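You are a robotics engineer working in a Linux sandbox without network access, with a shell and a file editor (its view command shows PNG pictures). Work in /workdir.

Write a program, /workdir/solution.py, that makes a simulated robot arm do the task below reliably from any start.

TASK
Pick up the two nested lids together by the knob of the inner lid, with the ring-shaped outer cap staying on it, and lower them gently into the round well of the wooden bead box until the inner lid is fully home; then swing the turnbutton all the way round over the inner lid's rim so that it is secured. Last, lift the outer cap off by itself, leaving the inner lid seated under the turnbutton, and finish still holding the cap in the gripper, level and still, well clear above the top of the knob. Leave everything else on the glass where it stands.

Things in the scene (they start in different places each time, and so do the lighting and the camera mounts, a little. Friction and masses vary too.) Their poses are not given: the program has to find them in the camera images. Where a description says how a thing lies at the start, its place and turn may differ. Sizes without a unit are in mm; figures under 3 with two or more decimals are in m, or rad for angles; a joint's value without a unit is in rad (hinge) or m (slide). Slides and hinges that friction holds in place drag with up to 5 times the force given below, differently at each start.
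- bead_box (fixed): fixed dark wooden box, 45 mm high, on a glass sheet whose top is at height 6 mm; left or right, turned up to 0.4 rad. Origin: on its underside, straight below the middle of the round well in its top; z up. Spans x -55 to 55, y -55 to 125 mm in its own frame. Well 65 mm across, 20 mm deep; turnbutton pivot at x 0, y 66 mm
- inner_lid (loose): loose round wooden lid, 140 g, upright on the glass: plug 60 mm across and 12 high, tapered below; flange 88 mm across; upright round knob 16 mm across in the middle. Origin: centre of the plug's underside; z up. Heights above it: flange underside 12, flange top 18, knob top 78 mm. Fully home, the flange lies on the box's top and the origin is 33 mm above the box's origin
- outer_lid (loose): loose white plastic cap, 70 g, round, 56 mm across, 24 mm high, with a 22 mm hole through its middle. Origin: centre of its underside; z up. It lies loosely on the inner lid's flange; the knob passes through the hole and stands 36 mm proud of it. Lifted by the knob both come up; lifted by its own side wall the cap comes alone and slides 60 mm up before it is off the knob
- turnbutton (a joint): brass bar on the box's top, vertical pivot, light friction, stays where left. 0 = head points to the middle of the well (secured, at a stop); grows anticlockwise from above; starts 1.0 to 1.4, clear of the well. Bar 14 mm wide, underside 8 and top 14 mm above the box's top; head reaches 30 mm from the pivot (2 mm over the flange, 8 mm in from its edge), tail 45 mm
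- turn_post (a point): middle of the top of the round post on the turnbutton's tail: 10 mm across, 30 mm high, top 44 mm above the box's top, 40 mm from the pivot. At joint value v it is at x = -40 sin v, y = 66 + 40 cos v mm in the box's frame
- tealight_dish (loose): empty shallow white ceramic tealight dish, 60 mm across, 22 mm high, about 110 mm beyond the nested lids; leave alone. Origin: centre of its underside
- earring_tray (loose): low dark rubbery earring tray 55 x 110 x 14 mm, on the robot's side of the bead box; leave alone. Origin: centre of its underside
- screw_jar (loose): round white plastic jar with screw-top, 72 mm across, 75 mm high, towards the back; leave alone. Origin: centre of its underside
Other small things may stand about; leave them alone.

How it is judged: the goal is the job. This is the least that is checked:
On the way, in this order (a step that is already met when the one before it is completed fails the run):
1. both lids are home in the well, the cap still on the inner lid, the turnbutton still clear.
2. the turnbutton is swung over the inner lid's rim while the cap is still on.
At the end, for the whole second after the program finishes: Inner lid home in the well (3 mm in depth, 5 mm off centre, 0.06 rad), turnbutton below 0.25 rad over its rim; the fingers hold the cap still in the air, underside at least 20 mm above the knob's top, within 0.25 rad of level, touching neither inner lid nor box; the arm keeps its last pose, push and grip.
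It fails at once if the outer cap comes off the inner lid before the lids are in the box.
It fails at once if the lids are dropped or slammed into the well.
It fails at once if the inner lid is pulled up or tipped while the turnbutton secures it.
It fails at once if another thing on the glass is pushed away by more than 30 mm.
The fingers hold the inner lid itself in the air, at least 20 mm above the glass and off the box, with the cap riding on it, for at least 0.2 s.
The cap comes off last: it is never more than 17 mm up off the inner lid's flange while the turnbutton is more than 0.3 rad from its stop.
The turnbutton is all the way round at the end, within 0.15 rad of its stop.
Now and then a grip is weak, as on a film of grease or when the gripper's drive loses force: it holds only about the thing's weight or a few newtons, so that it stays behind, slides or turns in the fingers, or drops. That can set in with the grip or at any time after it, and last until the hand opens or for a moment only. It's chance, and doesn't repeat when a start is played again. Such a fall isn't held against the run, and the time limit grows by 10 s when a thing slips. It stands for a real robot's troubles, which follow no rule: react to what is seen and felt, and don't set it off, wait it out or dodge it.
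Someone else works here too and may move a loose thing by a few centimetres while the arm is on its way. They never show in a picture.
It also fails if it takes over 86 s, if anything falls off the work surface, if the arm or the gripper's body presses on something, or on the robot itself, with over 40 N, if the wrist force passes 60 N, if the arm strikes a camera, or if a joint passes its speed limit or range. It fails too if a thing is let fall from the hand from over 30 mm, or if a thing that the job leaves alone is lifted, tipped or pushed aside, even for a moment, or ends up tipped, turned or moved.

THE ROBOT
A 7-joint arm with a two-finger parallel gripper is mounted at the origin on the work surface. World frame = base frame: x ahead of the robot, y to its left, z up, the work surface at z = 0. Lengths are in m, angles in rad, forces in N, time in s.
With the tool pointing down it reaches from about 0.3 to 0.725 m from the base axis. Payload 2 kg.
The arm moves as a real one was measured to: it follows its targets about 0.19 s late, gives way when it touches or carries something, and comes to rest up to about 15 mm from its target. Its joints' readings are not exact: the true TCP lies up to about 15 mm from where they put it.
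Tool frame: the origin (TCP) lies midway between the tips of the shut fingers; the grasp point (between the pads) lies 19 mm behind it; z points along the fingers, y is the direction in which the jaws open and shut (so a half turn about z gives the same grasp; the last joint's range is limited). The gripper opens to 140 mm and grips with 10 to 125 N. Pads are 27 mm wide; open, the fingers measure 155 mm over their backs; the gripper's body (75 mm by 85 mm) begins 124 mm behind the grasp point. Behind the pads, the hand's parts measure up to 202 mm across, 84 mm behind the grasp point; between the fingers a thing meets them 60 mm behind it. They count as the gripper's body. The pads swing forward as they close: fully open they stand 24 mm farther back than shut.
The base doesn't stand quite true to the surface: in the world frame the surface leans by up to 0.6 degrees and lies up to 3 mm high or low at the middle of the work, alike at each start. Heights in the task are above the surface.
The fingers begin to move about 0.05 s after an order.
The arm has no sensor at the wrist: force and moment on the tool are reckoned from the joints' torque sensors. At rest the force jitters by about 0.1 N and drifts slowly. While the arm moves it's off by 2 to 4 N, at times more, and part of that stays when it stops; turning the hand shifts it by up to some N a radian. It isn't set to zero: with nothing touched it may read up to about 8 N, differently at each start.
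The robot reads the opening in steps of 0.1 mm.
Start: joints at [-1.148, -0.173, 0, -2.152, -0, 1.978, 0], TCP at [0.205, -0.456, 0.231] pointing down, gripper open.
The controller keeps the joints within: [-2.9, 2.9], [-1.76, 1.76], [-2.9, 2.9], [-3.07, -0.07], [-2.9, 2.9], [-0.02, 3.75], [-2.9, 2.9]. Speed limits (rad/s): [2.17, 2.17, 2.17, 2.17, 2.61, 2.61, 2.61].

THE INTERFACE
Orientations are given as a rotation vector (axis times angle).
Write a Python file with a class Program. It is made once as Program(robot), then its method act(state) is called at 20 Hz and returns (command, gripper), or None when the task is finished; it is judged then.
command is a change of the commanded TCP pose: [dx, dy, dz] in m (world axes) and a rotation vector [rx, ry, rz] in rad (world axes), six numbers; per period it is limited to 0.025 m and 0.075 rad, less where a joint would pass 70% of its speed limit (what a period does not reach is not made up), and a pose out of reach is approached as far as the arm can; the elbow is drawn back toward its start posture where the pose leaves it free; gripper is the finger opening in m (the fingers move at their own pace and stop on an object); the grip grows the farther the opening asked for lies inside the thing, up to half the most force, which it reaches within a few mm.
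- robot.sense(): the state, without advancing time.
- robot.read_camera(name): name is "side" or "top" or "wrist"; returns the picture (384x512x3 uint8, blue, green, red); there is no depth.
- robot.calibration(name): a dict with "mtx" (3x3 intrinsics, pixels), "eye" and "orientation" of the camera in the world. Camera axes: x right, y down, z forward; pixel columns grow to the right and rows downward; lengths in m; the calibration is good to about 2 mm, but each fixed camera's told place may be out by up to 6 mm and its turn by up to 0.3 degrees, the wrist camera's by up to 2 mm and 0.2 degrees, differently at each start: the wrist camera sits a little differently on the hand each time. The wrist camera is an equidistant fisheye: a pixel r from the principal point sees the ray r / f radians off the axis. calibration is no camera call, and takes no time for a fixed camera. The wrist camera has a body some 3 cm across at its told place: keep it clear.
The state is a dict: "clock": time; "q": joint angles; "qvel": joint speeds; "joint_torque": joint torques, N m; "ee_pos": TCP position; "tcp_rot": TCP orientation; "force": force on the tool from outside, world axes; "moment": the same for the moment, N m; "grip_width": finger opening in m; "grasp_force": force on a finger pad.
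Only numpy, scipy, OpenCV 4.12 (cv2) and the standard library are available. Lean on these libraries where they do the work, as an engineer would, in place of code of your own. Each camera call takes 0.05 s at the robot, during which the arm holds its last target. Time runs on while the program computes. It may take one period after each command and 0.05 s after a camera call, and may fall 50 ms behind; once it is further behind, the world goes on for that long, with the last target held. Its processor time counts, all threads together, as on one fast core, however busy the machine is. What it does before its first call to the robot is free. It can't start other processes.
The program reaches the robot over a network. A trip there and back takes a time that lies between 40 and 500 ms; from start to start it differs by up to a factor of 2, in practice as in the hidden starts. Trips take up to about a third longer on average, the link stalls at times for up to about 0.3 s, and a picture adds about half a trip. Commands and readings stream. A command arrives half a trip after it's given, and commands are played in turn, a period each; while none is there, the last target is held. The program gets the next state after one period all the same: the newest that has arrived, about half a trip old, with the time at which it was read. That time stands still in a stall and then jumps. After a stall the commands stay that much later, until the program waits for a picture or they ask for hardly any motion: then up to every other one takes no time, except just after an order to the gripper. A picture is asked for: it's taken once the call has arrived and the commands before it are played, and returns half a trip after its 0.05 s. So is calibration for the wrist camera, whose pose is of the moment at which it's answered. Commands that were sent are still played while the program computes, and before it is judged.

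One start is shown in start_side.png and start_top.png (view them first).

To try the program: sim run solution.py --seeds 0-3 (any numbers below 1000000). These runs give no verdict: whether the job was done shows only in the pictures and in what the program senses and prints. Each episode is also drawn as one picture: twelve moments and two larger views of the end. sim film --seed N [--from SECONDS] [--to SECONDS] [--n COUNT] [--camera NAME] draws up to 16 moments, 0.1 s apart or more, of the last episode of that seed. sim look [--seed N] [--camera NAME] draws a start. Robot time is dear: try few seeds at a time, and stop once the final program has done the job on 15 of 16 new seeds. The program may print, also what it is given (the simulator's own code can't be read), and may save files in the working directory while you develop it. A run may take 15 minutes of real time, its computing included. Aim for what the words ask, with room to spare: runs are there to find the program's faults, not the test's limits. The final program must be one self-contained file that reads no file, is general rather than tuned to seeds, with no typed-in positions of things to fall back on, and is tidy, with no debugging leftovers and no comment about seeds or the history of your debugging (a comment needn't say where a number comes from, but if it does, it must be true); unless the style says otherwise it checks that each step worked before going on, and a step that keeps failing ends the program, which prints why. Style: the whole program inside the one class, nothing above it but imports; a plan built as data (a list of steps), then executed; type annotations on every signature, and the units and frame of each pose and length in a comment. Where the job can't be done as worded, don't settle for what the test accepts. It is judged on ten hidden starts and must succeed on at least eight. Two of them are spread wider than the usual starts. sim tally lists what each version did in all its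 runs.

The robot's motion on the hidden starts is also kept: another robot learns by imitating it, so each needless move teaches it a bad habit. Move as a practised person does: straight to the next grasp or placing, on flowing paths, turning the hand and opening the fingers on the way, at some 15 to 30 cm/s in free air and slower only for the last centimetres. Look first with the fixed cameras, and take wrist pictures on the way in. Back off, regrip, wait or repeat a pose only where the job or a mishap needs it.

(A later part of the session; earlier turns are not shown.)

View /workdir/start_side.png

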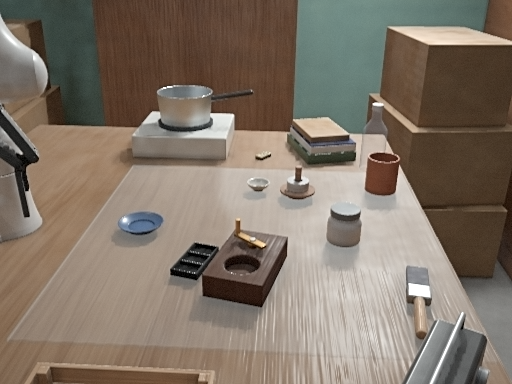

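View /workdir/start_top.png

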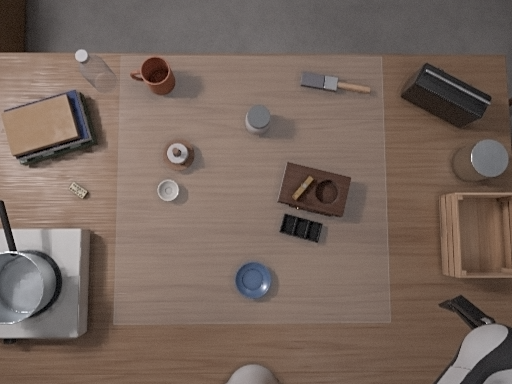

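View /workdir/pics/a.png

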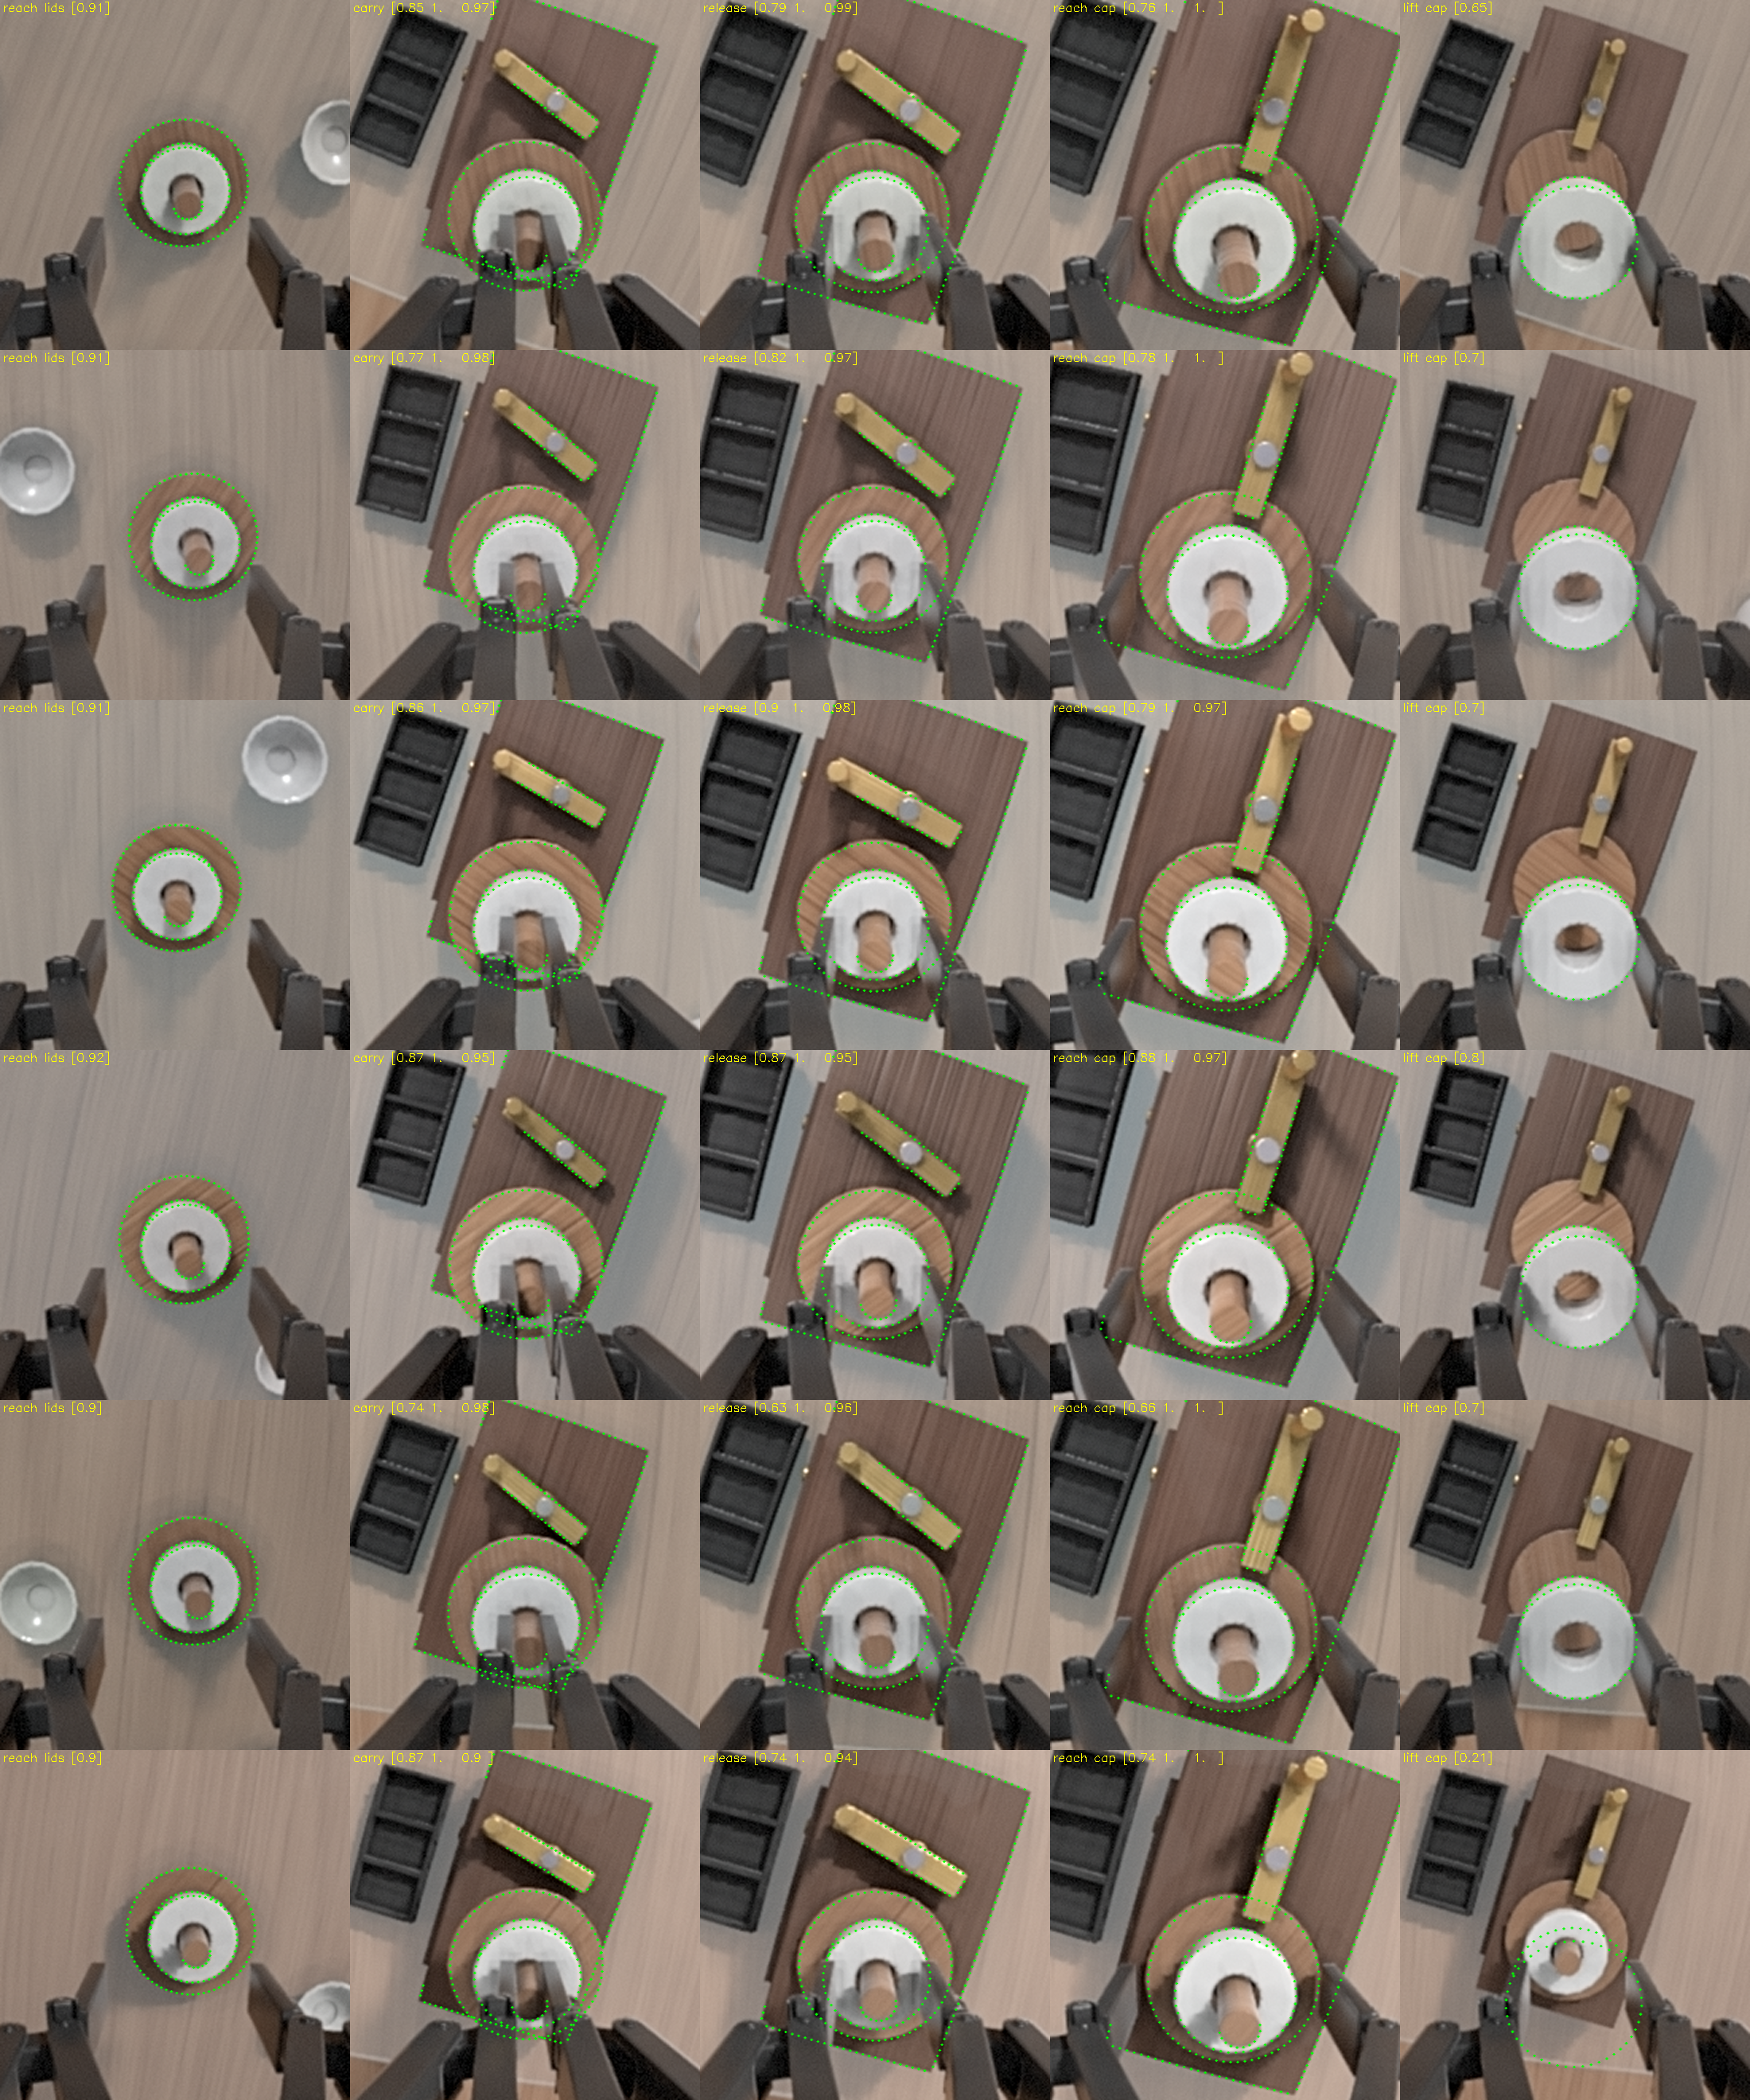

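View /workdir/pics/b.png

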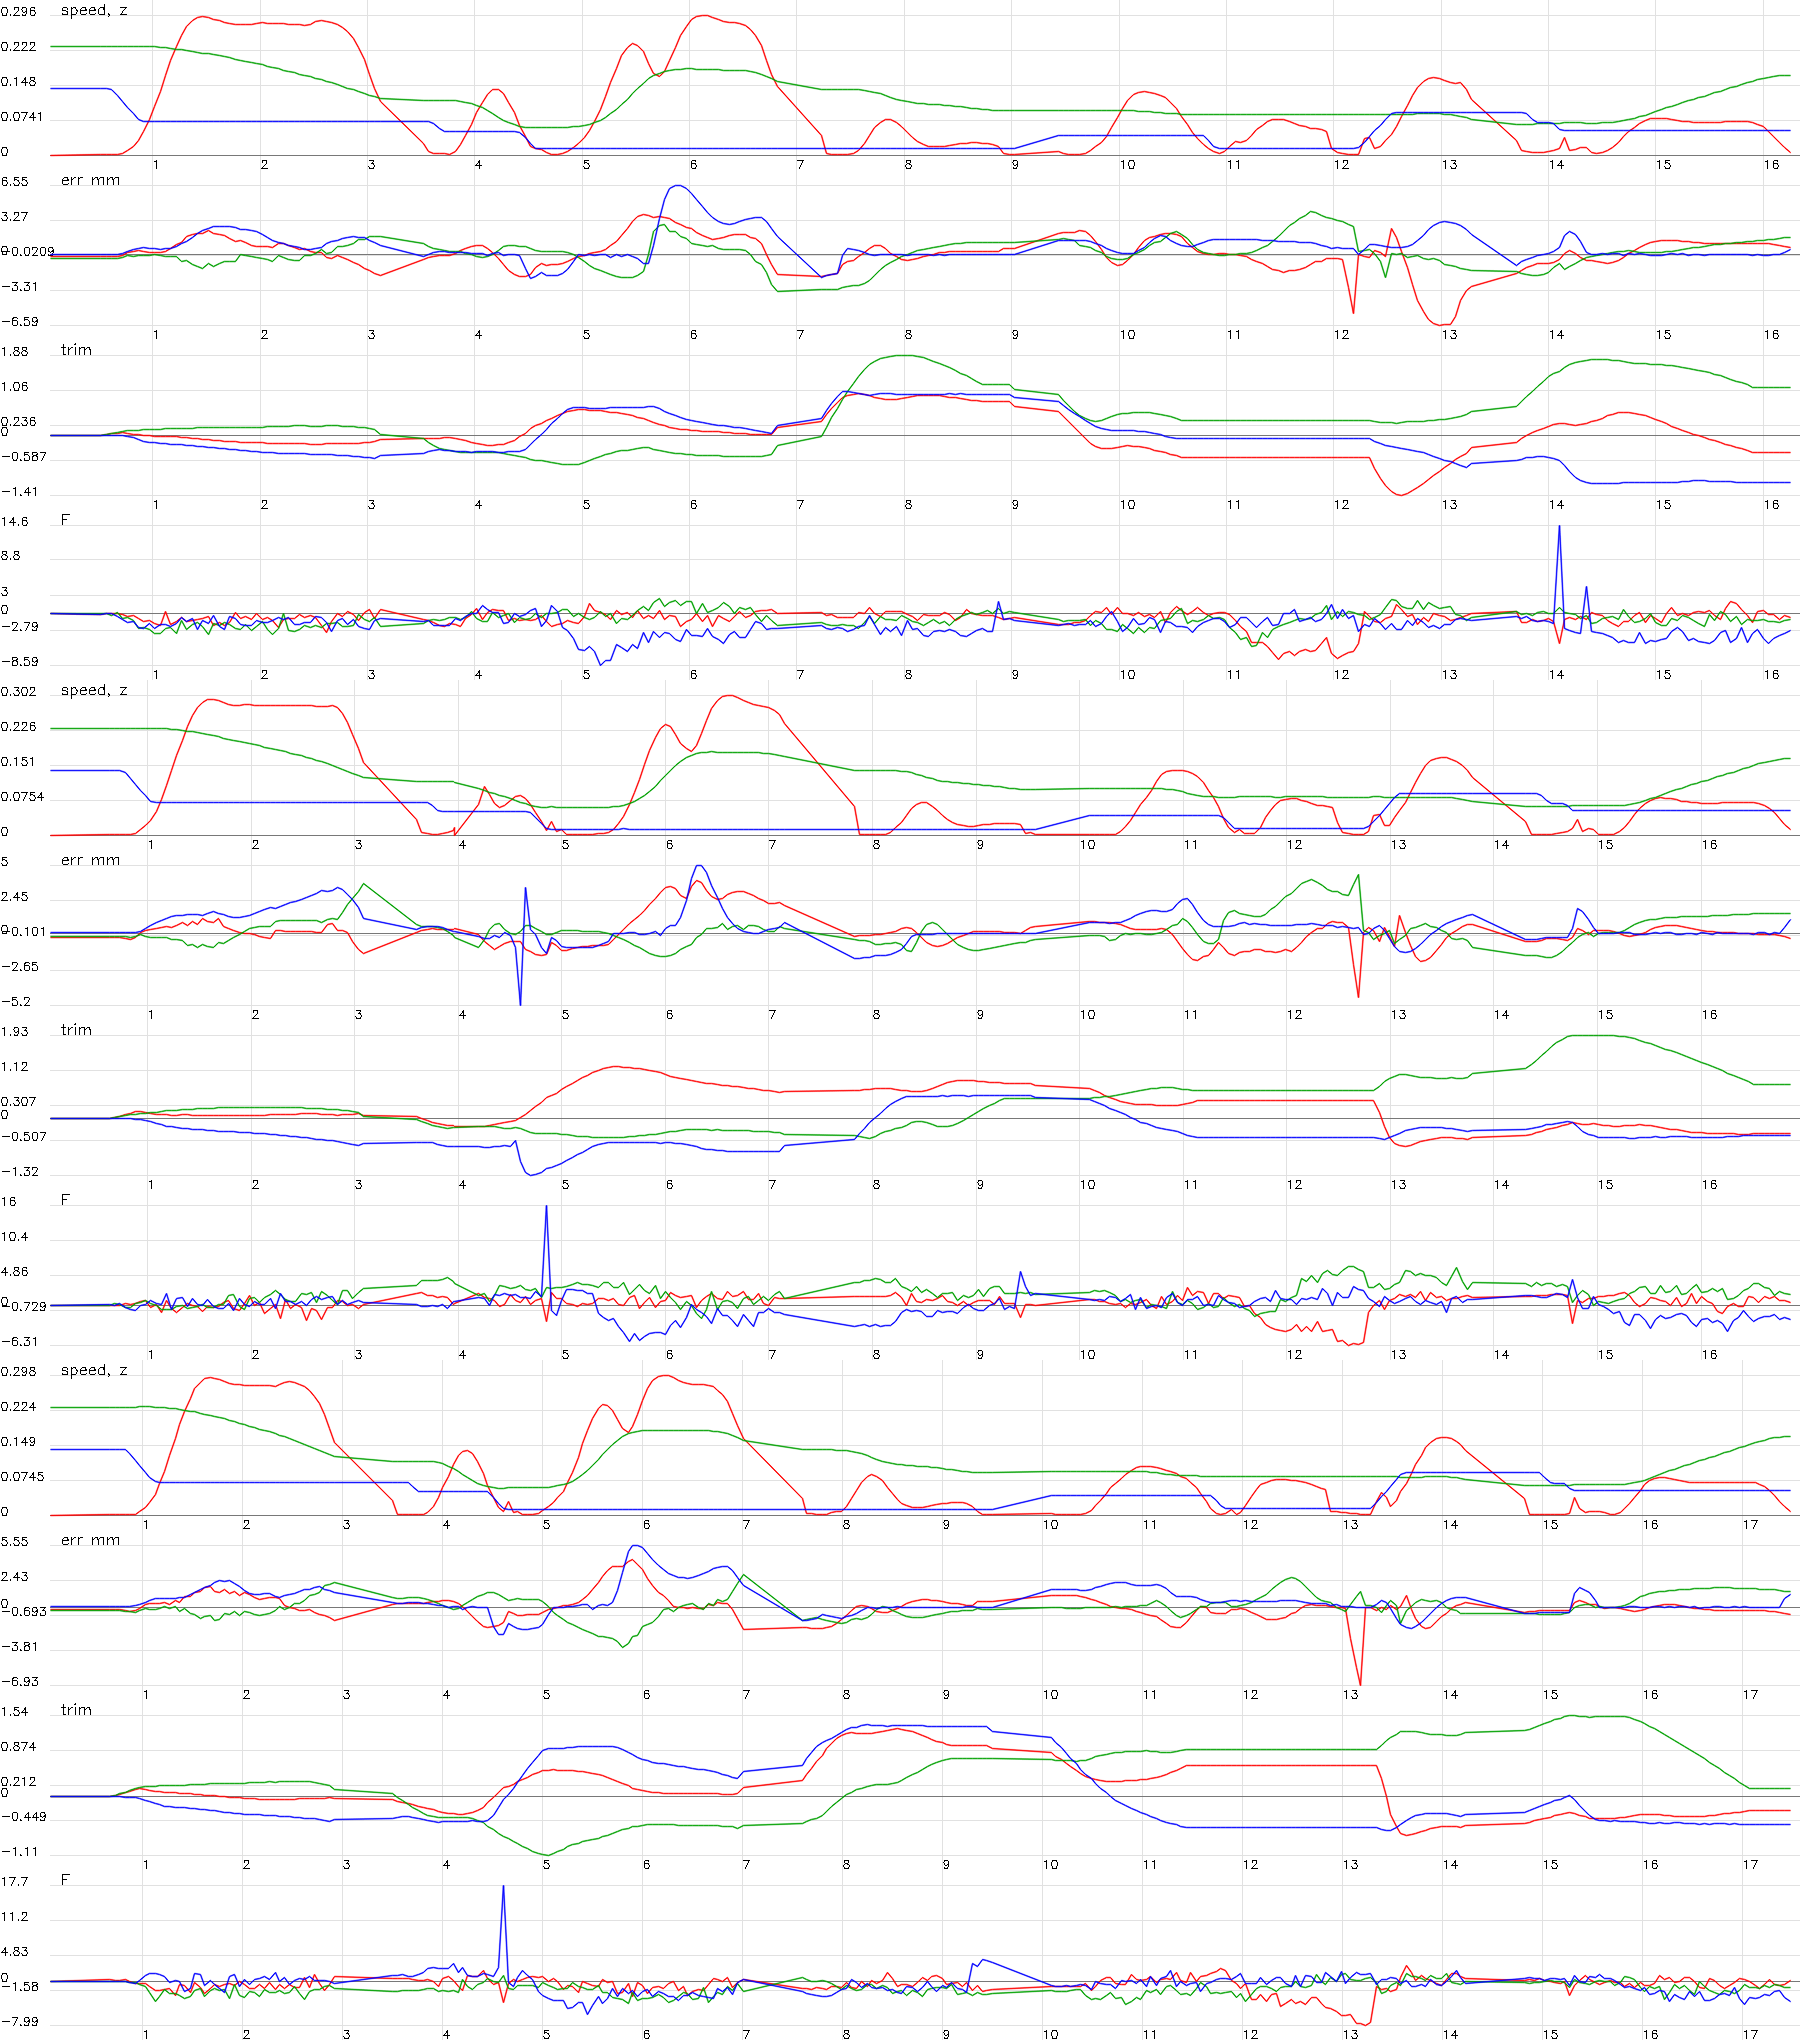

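```bash
cd /workdir/dev; cat > t2.py <<'E'
from off import *
from scipy.interpolate import CubicHermiteSpline as H
ims=[]
def view(p,r,pic):
    p.state=pic['a'];r.st=pic['b'];r.im=pic['im'];p.M=[];return p._look('wrist')
for f in sorted(glob.glob('../d/pair_*')):
    log,pics=pickle.load(open(f,'rb'));p,r=mk()
    for pic in pics[1:]:
        if pic['tag'] not in('reach lids','carry','reach cap'): continue
        fi=pic['first'];key=-1 if pic['tag']!='reach lids' else 0;g=pic['M'][key][1]
        fit=(lambda v:p._fit_box(v,g)) if key else (lambda v:p._fit_lid(v,g))
        b=dict(pic);b['a']=b['b'];x=fit(view(p,r,b));a,bb=fi['a'],fi['b'];T=bb['clock']-a['clock'];h=(T-.05)/3
        sp=H([0,T],[a['q'],bb['q']],[a['qvel'],bb['qvel']]);es=[]
        ts=np.arange(-.14,.03,.01)
        for dt in ts:
            s=dict(bb);s['q']=sp(T+dt);y=fit(view(p,r,dict(a=s,b=s,im=fi['im'])));es.append(np.linalg.norm(y[:3]-x[:3]) if y is not None else 9)
        i=np.argmin(es);print(pic['tag'],'T %.3f h %.3f best dt %.2f  (dt+h %.3f) err %.1f; at -h %.1f; at 0 %.1f'%(T,h,ts[i],ts[i]+h,es[i]*1e3,np.interp(-h,ts,es)*1e3,np.interp(0,ts,es)*1e3))
    for pic in pics[1:]:
        if pic['tag']=='reach cap' and len(ims)<6: ims.append(cv2.resize(pic['im'][155:285,200:330],None,fx=5,fy=5,interpolation=cv2.INTER_CUBIC))
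cv2.imwrite('../pics/a.png',grid(ims,3))
E
python3 t2.py
```

View /workdir/pics/a.png

```text
reach lids T 0.175 h 0.042 best dt -0.09  (dt+h -0.048) err 0.8; at -h 2.3; at 0 3.2
carry T 0.183 h 0.044 best dt -0.10  (dt+h -0.056) err 0.4; at -h 4.4; at 0 6.6
reach cap T 0.183 h 0.044 best dt -0.09  (dt+h -0.046) err 0.6; at -h 2.8; at 0 4.5
reach lids T 0.233 h 0.061 best dt -0.11  (dt+h -0.049) err 1.9; at -h 3.7; at 0 5.2
carry T 0.400 h 0.117 best dt -0.10  (dt+h 0.017) err 0.5; at -h 1.2; at 0 5.4
reach cap T 0.233 h 0.061 best dt -0.11  (dt+h -0.049) err 0.4; at -h 2.5; at 0 4.4
reach lids T 0.267 h 0.072 best dt -0.12  (dt+h -0.048) err 0.9; at -h 2.6; at 0 4.3
carry T 0.267 h 0.072 best dt -0.12  (dt+h -0.048) err 0.6; at -h 2.9; at 0 5.8
reach cap T 0.267 h 0.072 best dt -0.12  (dt+h -0.048) err 0.3; at -h 3.1; at 0 5.9
reach lids T 0.183 h 0.044 best dt -0.10  (dt+h -0.056) err 1.3; at -h 3.6; at 0 5.0
carry T 0.192 h 0.047 best dt -0.11  (dt+h -0.063) err 1.4; at -h 3.9; at 0 5.6
reach cap T 0.183 h 0.044 best dt -0.09  (dt+h -0.046) err 0.2; at -h 2.4; at 0 3.8
reach lids T 0.175 h 0.042 best dt -0.10  (dt+h -0.058) err 1.5; at -h 2.6; at 0 3.0
carry T 0.175 h 0.042 best dt -0.10  (dt+h -0.058) err 1.1; at -h 3.7; at 0 5.3
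reach cap T 0.400 h 0.117 best dt -0.07  (dt+h 0.047) err 0.2; at -h 2.7; at 0 2.9
reach lids T 0.225 h 0.058 best dt -0.12  (dt+h -0.062) err 0.9; at -h 2.7; at 0 3.3
carry T 0.208 h 0.053 best dt -0.10  (dt+h -0.047) err 0.8; at -h 2.6; at 0 4.5
reach cap T 0.208 h 0.053 best dt -0.10  (dt+h -0.047) err 0.5; at -h 2.1; at 0 3.7
reach cap T 0.208 h 0.053 best dt -0.10  (dt+h -0.047) err 0.4; at -h 2.8; at 0 4.8
```

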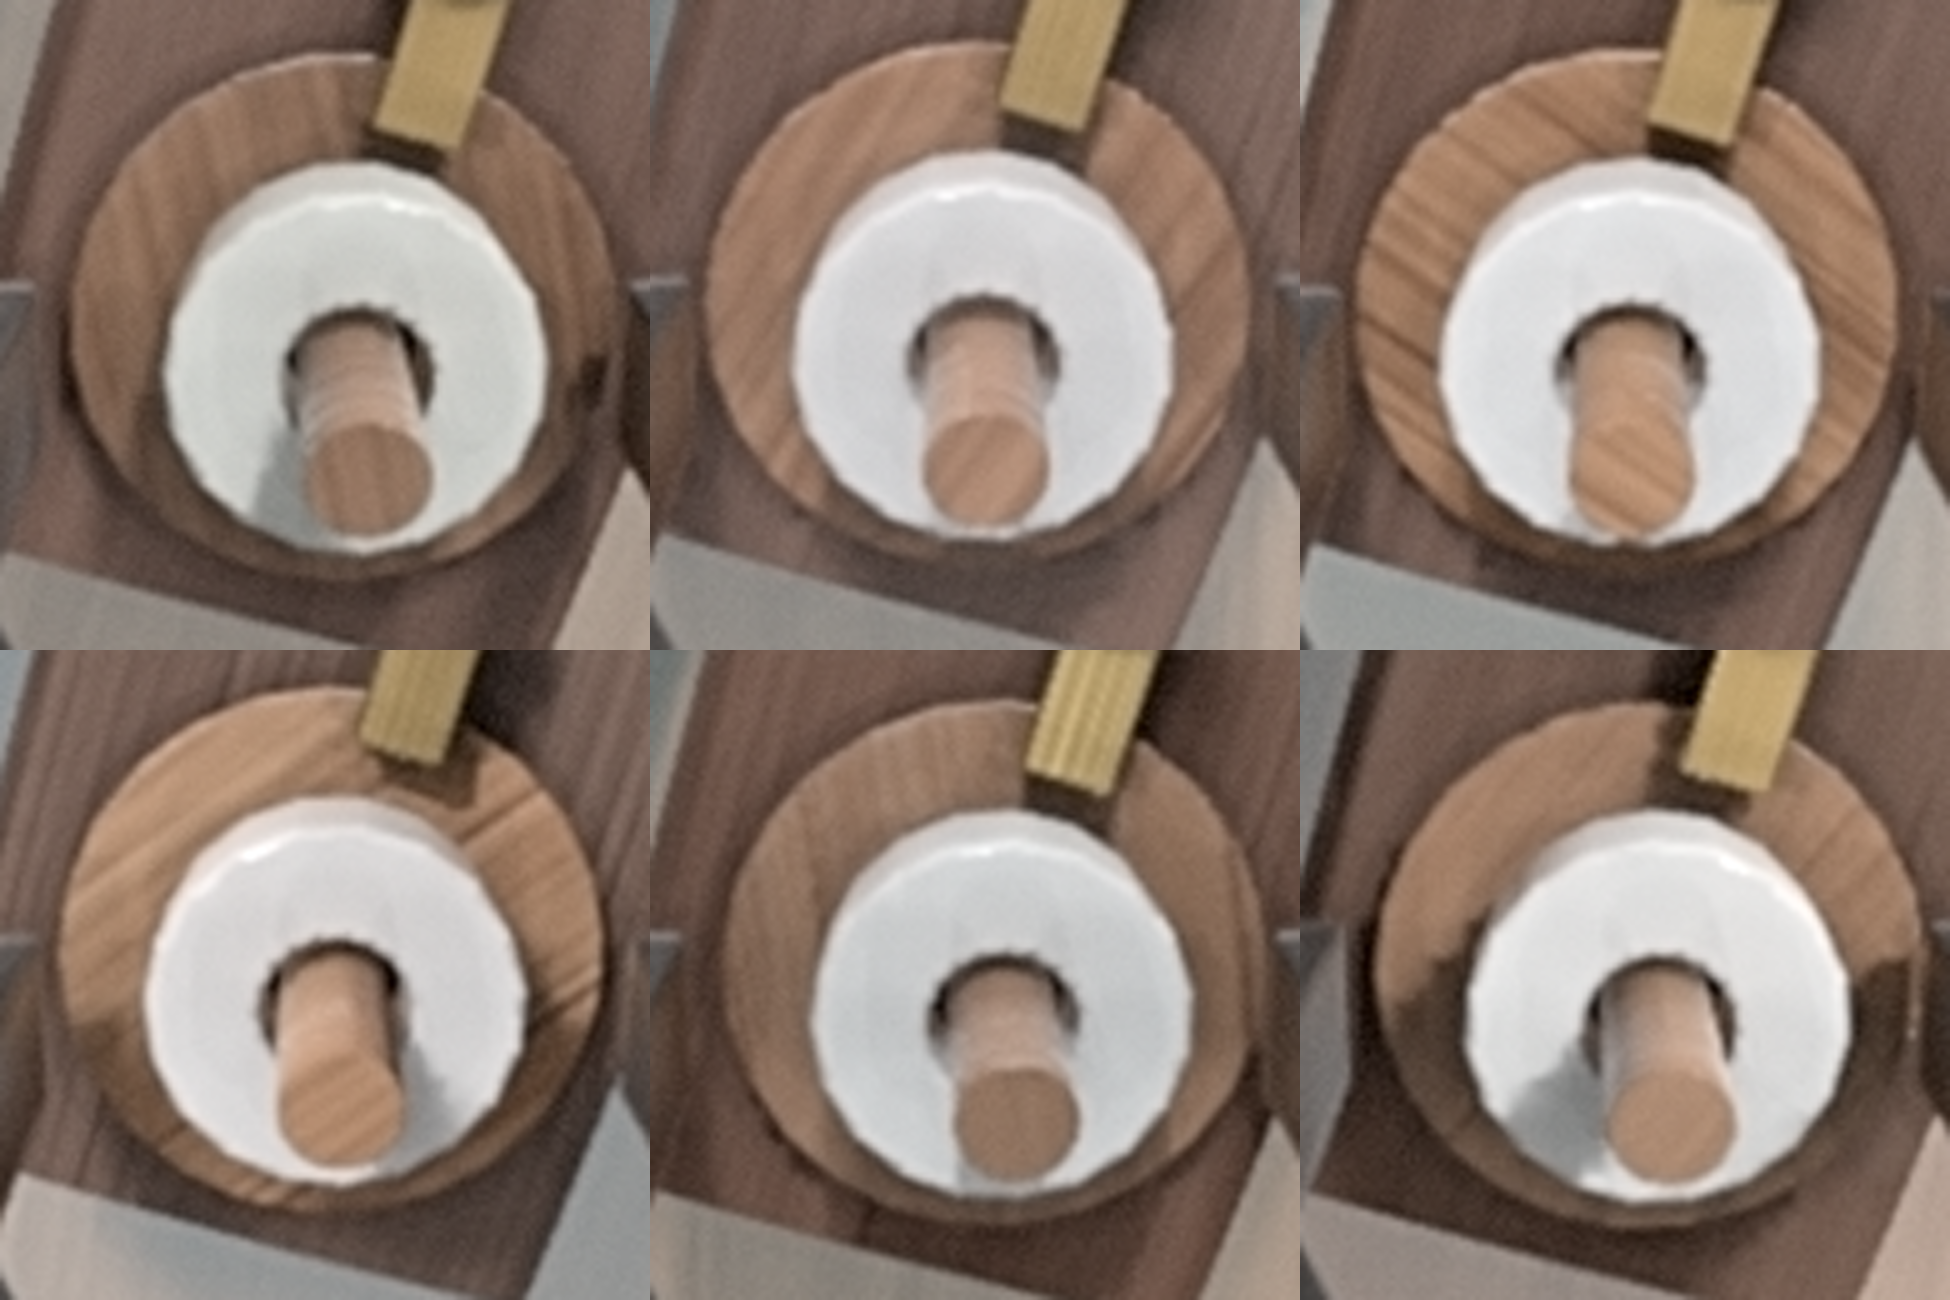

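```bash
cd /workdir/dev; cat > t3.py <<'E'
from off import *
def view(p,r,pic):
    p.state=pic['b'];r.st=pic['b'];r.im=pic['im'];p.M=[];return p._look('wrist')
class Q(P):
    def _match_lid(self,view,guess,cap_only=False):
        o=self.o;eye=(view.eye-guess[:3])@self._turn(guess)
        def outline(radius,heights,count):
            rim=self._circle(radius,heights[1],count);rim[rim[:,0,:2]@eye[:2]>radius**2,:,2]=heights[0];return rim
        cap=outline(o['cr'],self.CAP_Z,64);knob=outline(o['kr'],(0,self.KNOB_TOP),24)
        hole=self._circle(o['hr'],self.CAP_Z[1],24);hole=hole[hole[:,0,:2]@eye[:2]>0]
        far=cap[:,0,2]>.03
        parts=[(cap[far],(1.,-.5),1),(cap[~far],o['cc'],1),(outline(o['fr'],(o['fz'],.018),72),o['fc'],0),(knob[knob[:,0,2]>0],(-.7,1.),0),(hole,(-o['h'],0),1)]
        edges,contrast,loose=self._join(parts)
        return self._match(view,lambda pose:self._place(pose,edges+loose[:,None,None]*np.r_[pose[5:7],0.]),contrast,guess,np.array([.02,.02,.02,o['t'],o['t'],.002,.002]))
r=Fake(S[0]['st'],{n:S[0][n][1] for n in ('top','side','wrist')});p=Q(r);p.M=[]
V=[]
for f in sorted(glob.glob('../d/pair_*')):
    log,pics=pickle.load(open(f,'rb'));bt=np.mean([q['M'][-1][1][3:5] for q in pics if q['tag'] in('carry','release')],0)
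    for pic in pics[1:6]:
        if pic['tag']=='lift cap':continue
        v=view(p,r,pic);lid=pic['M'][0][1];box=pic['M'][-1][1] if pic['tag']!='reach lids' else None
        V.append((pic['tag'],v,lid,box,bt))
def ev(**k):
    p.o=dict(cr=.028,kr=.008,hr=.011,fr=.044,fz=.012,fc=(0,2.5),cc=(.2,-1.5),h=0,t=.05);p.o.update(k);print(k);out={}
    for tag,v,lid,box,bt in V:
        x,s=p._match_lid(v,np.r_[lid[:3],0,0,0,0]);T=v.tool.inv();d=x[3:5]-bt
        rel=T.apply(x[:3]-box[:3]+[0,0,.012]) if tag in('release','reach cap') else T.apply(p._place(x,[0,0,.06])-v.tcp) if tag=='carry' else np.zeros(3)
        out.setdefault(tag,[]).append(np.r_[rel*1e3,T.apply([d[1],-d[0],0])[:2]*1e3,T.apply(np.r_[x[5:7],0])[:2]*1e3,s])
    for t,a in out.items(): print('  %-10s'%t,np.round(np.mean(a,0),2),np.round(np.std(a,0),2))
if __name__=='__main__':
    ev();ev(fz=.018);ev(fz=.018,cr=.0277);ev(fz=.018,cr=.0277,fc=(.4,1.5));ev(fz=.018,cr=.0277,h=1);ev(fz=.016,cr=.0277,cc=(.6,-1));ev(fz=.018,cr=.0277,fr=.0437,cc=(.6,-1))
E
python3 t3.py
```

```text
{}
  reach lids [  0.     0.     0.   -10.54  17.51  -0.27  -0.12   0.98] [0.   0.   0.   8.72 8.5  0.12 0.17 0.02]
  carry      [ -1.33  -0.63  -7.35 -12.62   6.34  -0.72   0.03   0.93] [ 0.57  0.38  3.07  7.98 10.72  0.1   0.39  0.04]
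  release    [  1.68  -1.51   4.41 -19.23  14.96  -1.07  -0.15   0.86] [0.8  0.56 1.31 9.32 6.4  0.21 0.24 0.07]
  reach cap  [  1.46  -1.78   3.64 -17.75  16.8   -0.95  -0.08   0.8 ] [0.9  0.64 0.63 7.65 4.67 0.22 0.14 0.06]
{'fz': 0.018}
  reach lids [  0.     0.     0.   -10.51  17.71  -0.16  -0.14   0.98] [0.   0.   0.   8.91 8.39 0.11 0.16 0.02]
  carry      [ -1.77  -0.47  -7.99 -10.02   8.53  -0.31  -0.04   0.91] [0.59 0.39 3.02 7.74 9.68 0.11 0.41 0.04]
  release    [  1.12  -1.41   4.72 -10.88  13.77  -0.65  -0.21   0.84] [ 0.97  0.68  1.84 15.62  7.54  0.39  0.26  0.06]
  reach cap  [ 0.83 -1.63  3.82 -8.75 14.57 -0.5  -0.18  0.8 ] [ 1.15  0.66  0.74 11.46  5.25  0.42  0.13  0.05]
{'fz': 0.018, 'cr': 0.0277}
  reach lids [ 0.    0.    0.   -8.18 17.59 -0.16 -0.17  0.99] [0.   0.   0.   8.77 8.9  0.13 0.18 0.02]
  carry      [ -2.06  -0.58  -9.13 -12.1    2.86  -0.61  -0.07   0.89] [0.63 0.49 3.08 7.09 9.2  0.13 0.48 0.04]
  release    [  1.03  -1.59   1.79 -25.99  18.67  -1.08  -0.05   0.83] [0.67 0.87 0.81 4.1  9.   0.16 0.5  0.07]
  reach cap  [  0.65  -1.72   1.52 -21.15  17.97  -0.81  -0.07   0.79] [0.89 1.   0.64 8.11 9.66 0.21 0.33 0.05]
{'fz': 0.018, 'cr': 0.0277, 'fc': (0.4, 1.5)}
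  reach lids [ 0.    0.    0.    6.97 16.55  0.62 -0.21  0.77] [ 0.    0.    0.    9.67 13.24  0.33  0.24  0.15]
  carry      [ -3.17  -0.33 -10.66   5.44   2.14   0.84  -0.25   0.92] [ 0.52  0.27  3.14 11.18 10.99  0.1   0.25  0.05]
  release    [ -1.03  -1.26   0.18 -11.19  15.03   0.19  -0.28   0.95] [0.72 0.55 0.34 2.23 5.58 0.1  0.28 0.04]
  reach cap  [ -0.86  -1.33   0.54 -10.68  13.92   0.06  -0.27   0.94] [0.79 0.61 0.26 2.57 2.73 0.08 0.2  0.02]
{'fz': 0.018, 'cr': 0.0277, 'h': 1}
  reach lids [ 0.    0.    0.   -9.49 17.69 -0.21 -0.17  0.99] [0.   0.   0.   8.86 8.77 0.13 0.19 0.02]
  carry      [ -2.15  -0.53  -9.13 -14.81   3.82  -0.65  -0.08   0.9 ] [0.65 0.47 3.12 6.52 8.5  0.12 0.47 0.05]
  release    [  1.03  -1.5    2.07 -24.09  16.87  -1.05  -0.12   0.85] [0.74 0.81 1.14 6.98 7.06 0.17 0.42 0.06]
  reach cap  [  0.69  -1.7    1.43 -22.47  17.78  -0.85  -0.08   0.8 ] [0.89 0.96 0.36 4.29 9.22 0.13 0.34 0.05]
{'fz': 0.016, 'cr': 0.0277, 'cc': (0.6, -1)}
  reach lids [ 0.    0.    0.   -8.36 17.66 -0.19 -0.17  0.99] [0.   0.   0.   8.64 8.9  0.14 0.19 0.02]
  carry      [ -1.91  -0.61  -8.9  -13.64   2.68  -0.75  -0.06   0.9 ] [0.66 0.44 3.16 7.58 8.96 0.11 0.43 0.05]
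  release    [  1.27  -1.4    1.89 -28.43  15.8   -1.22  -0.19   0.85] [0.78 0.7  0.41 2.78 8.75 0.14 0.27 0.08]
  reach cap  [  0.92  -1.76   1.47 -25.    18.6   -0.99  -0.04   0.78] [0.82 0.73 0.46 6.09 6.59 0.11 0.25 0.06]
{'fz': 0.018, 'cr': 0.0277, 'fr': 0.0437, 'cc': (0.6, -1)}
  reach lids [  0.     0.     0.   -12.27  18.43  -0.14  -0.16   0.99] [0.   0.   0.   9.01 8.91 0.11 0.18 0.02]
  carry      [ -2.5   -0.45  -9.96 -13.71   6.67  -0.39  -0.02   0.9 ] [0.59 0.39 3.02 7.48 8.46 0.11 0.41 0.04]
  release    [  0.65  -1.33   2.33 -18.09  14.39  -0.75  -0.21   0.84] [ 0.91  0.69  1.77 14.26  6.96  0.35  0.27  0.07]
  reach cap  [  0.37  -1.63   1.64 -17.08  16.6   -0.6   -0.13   0.79] [1.07 0.64 0.65 9.75 4.26 0.35 0.2  0.06]
```

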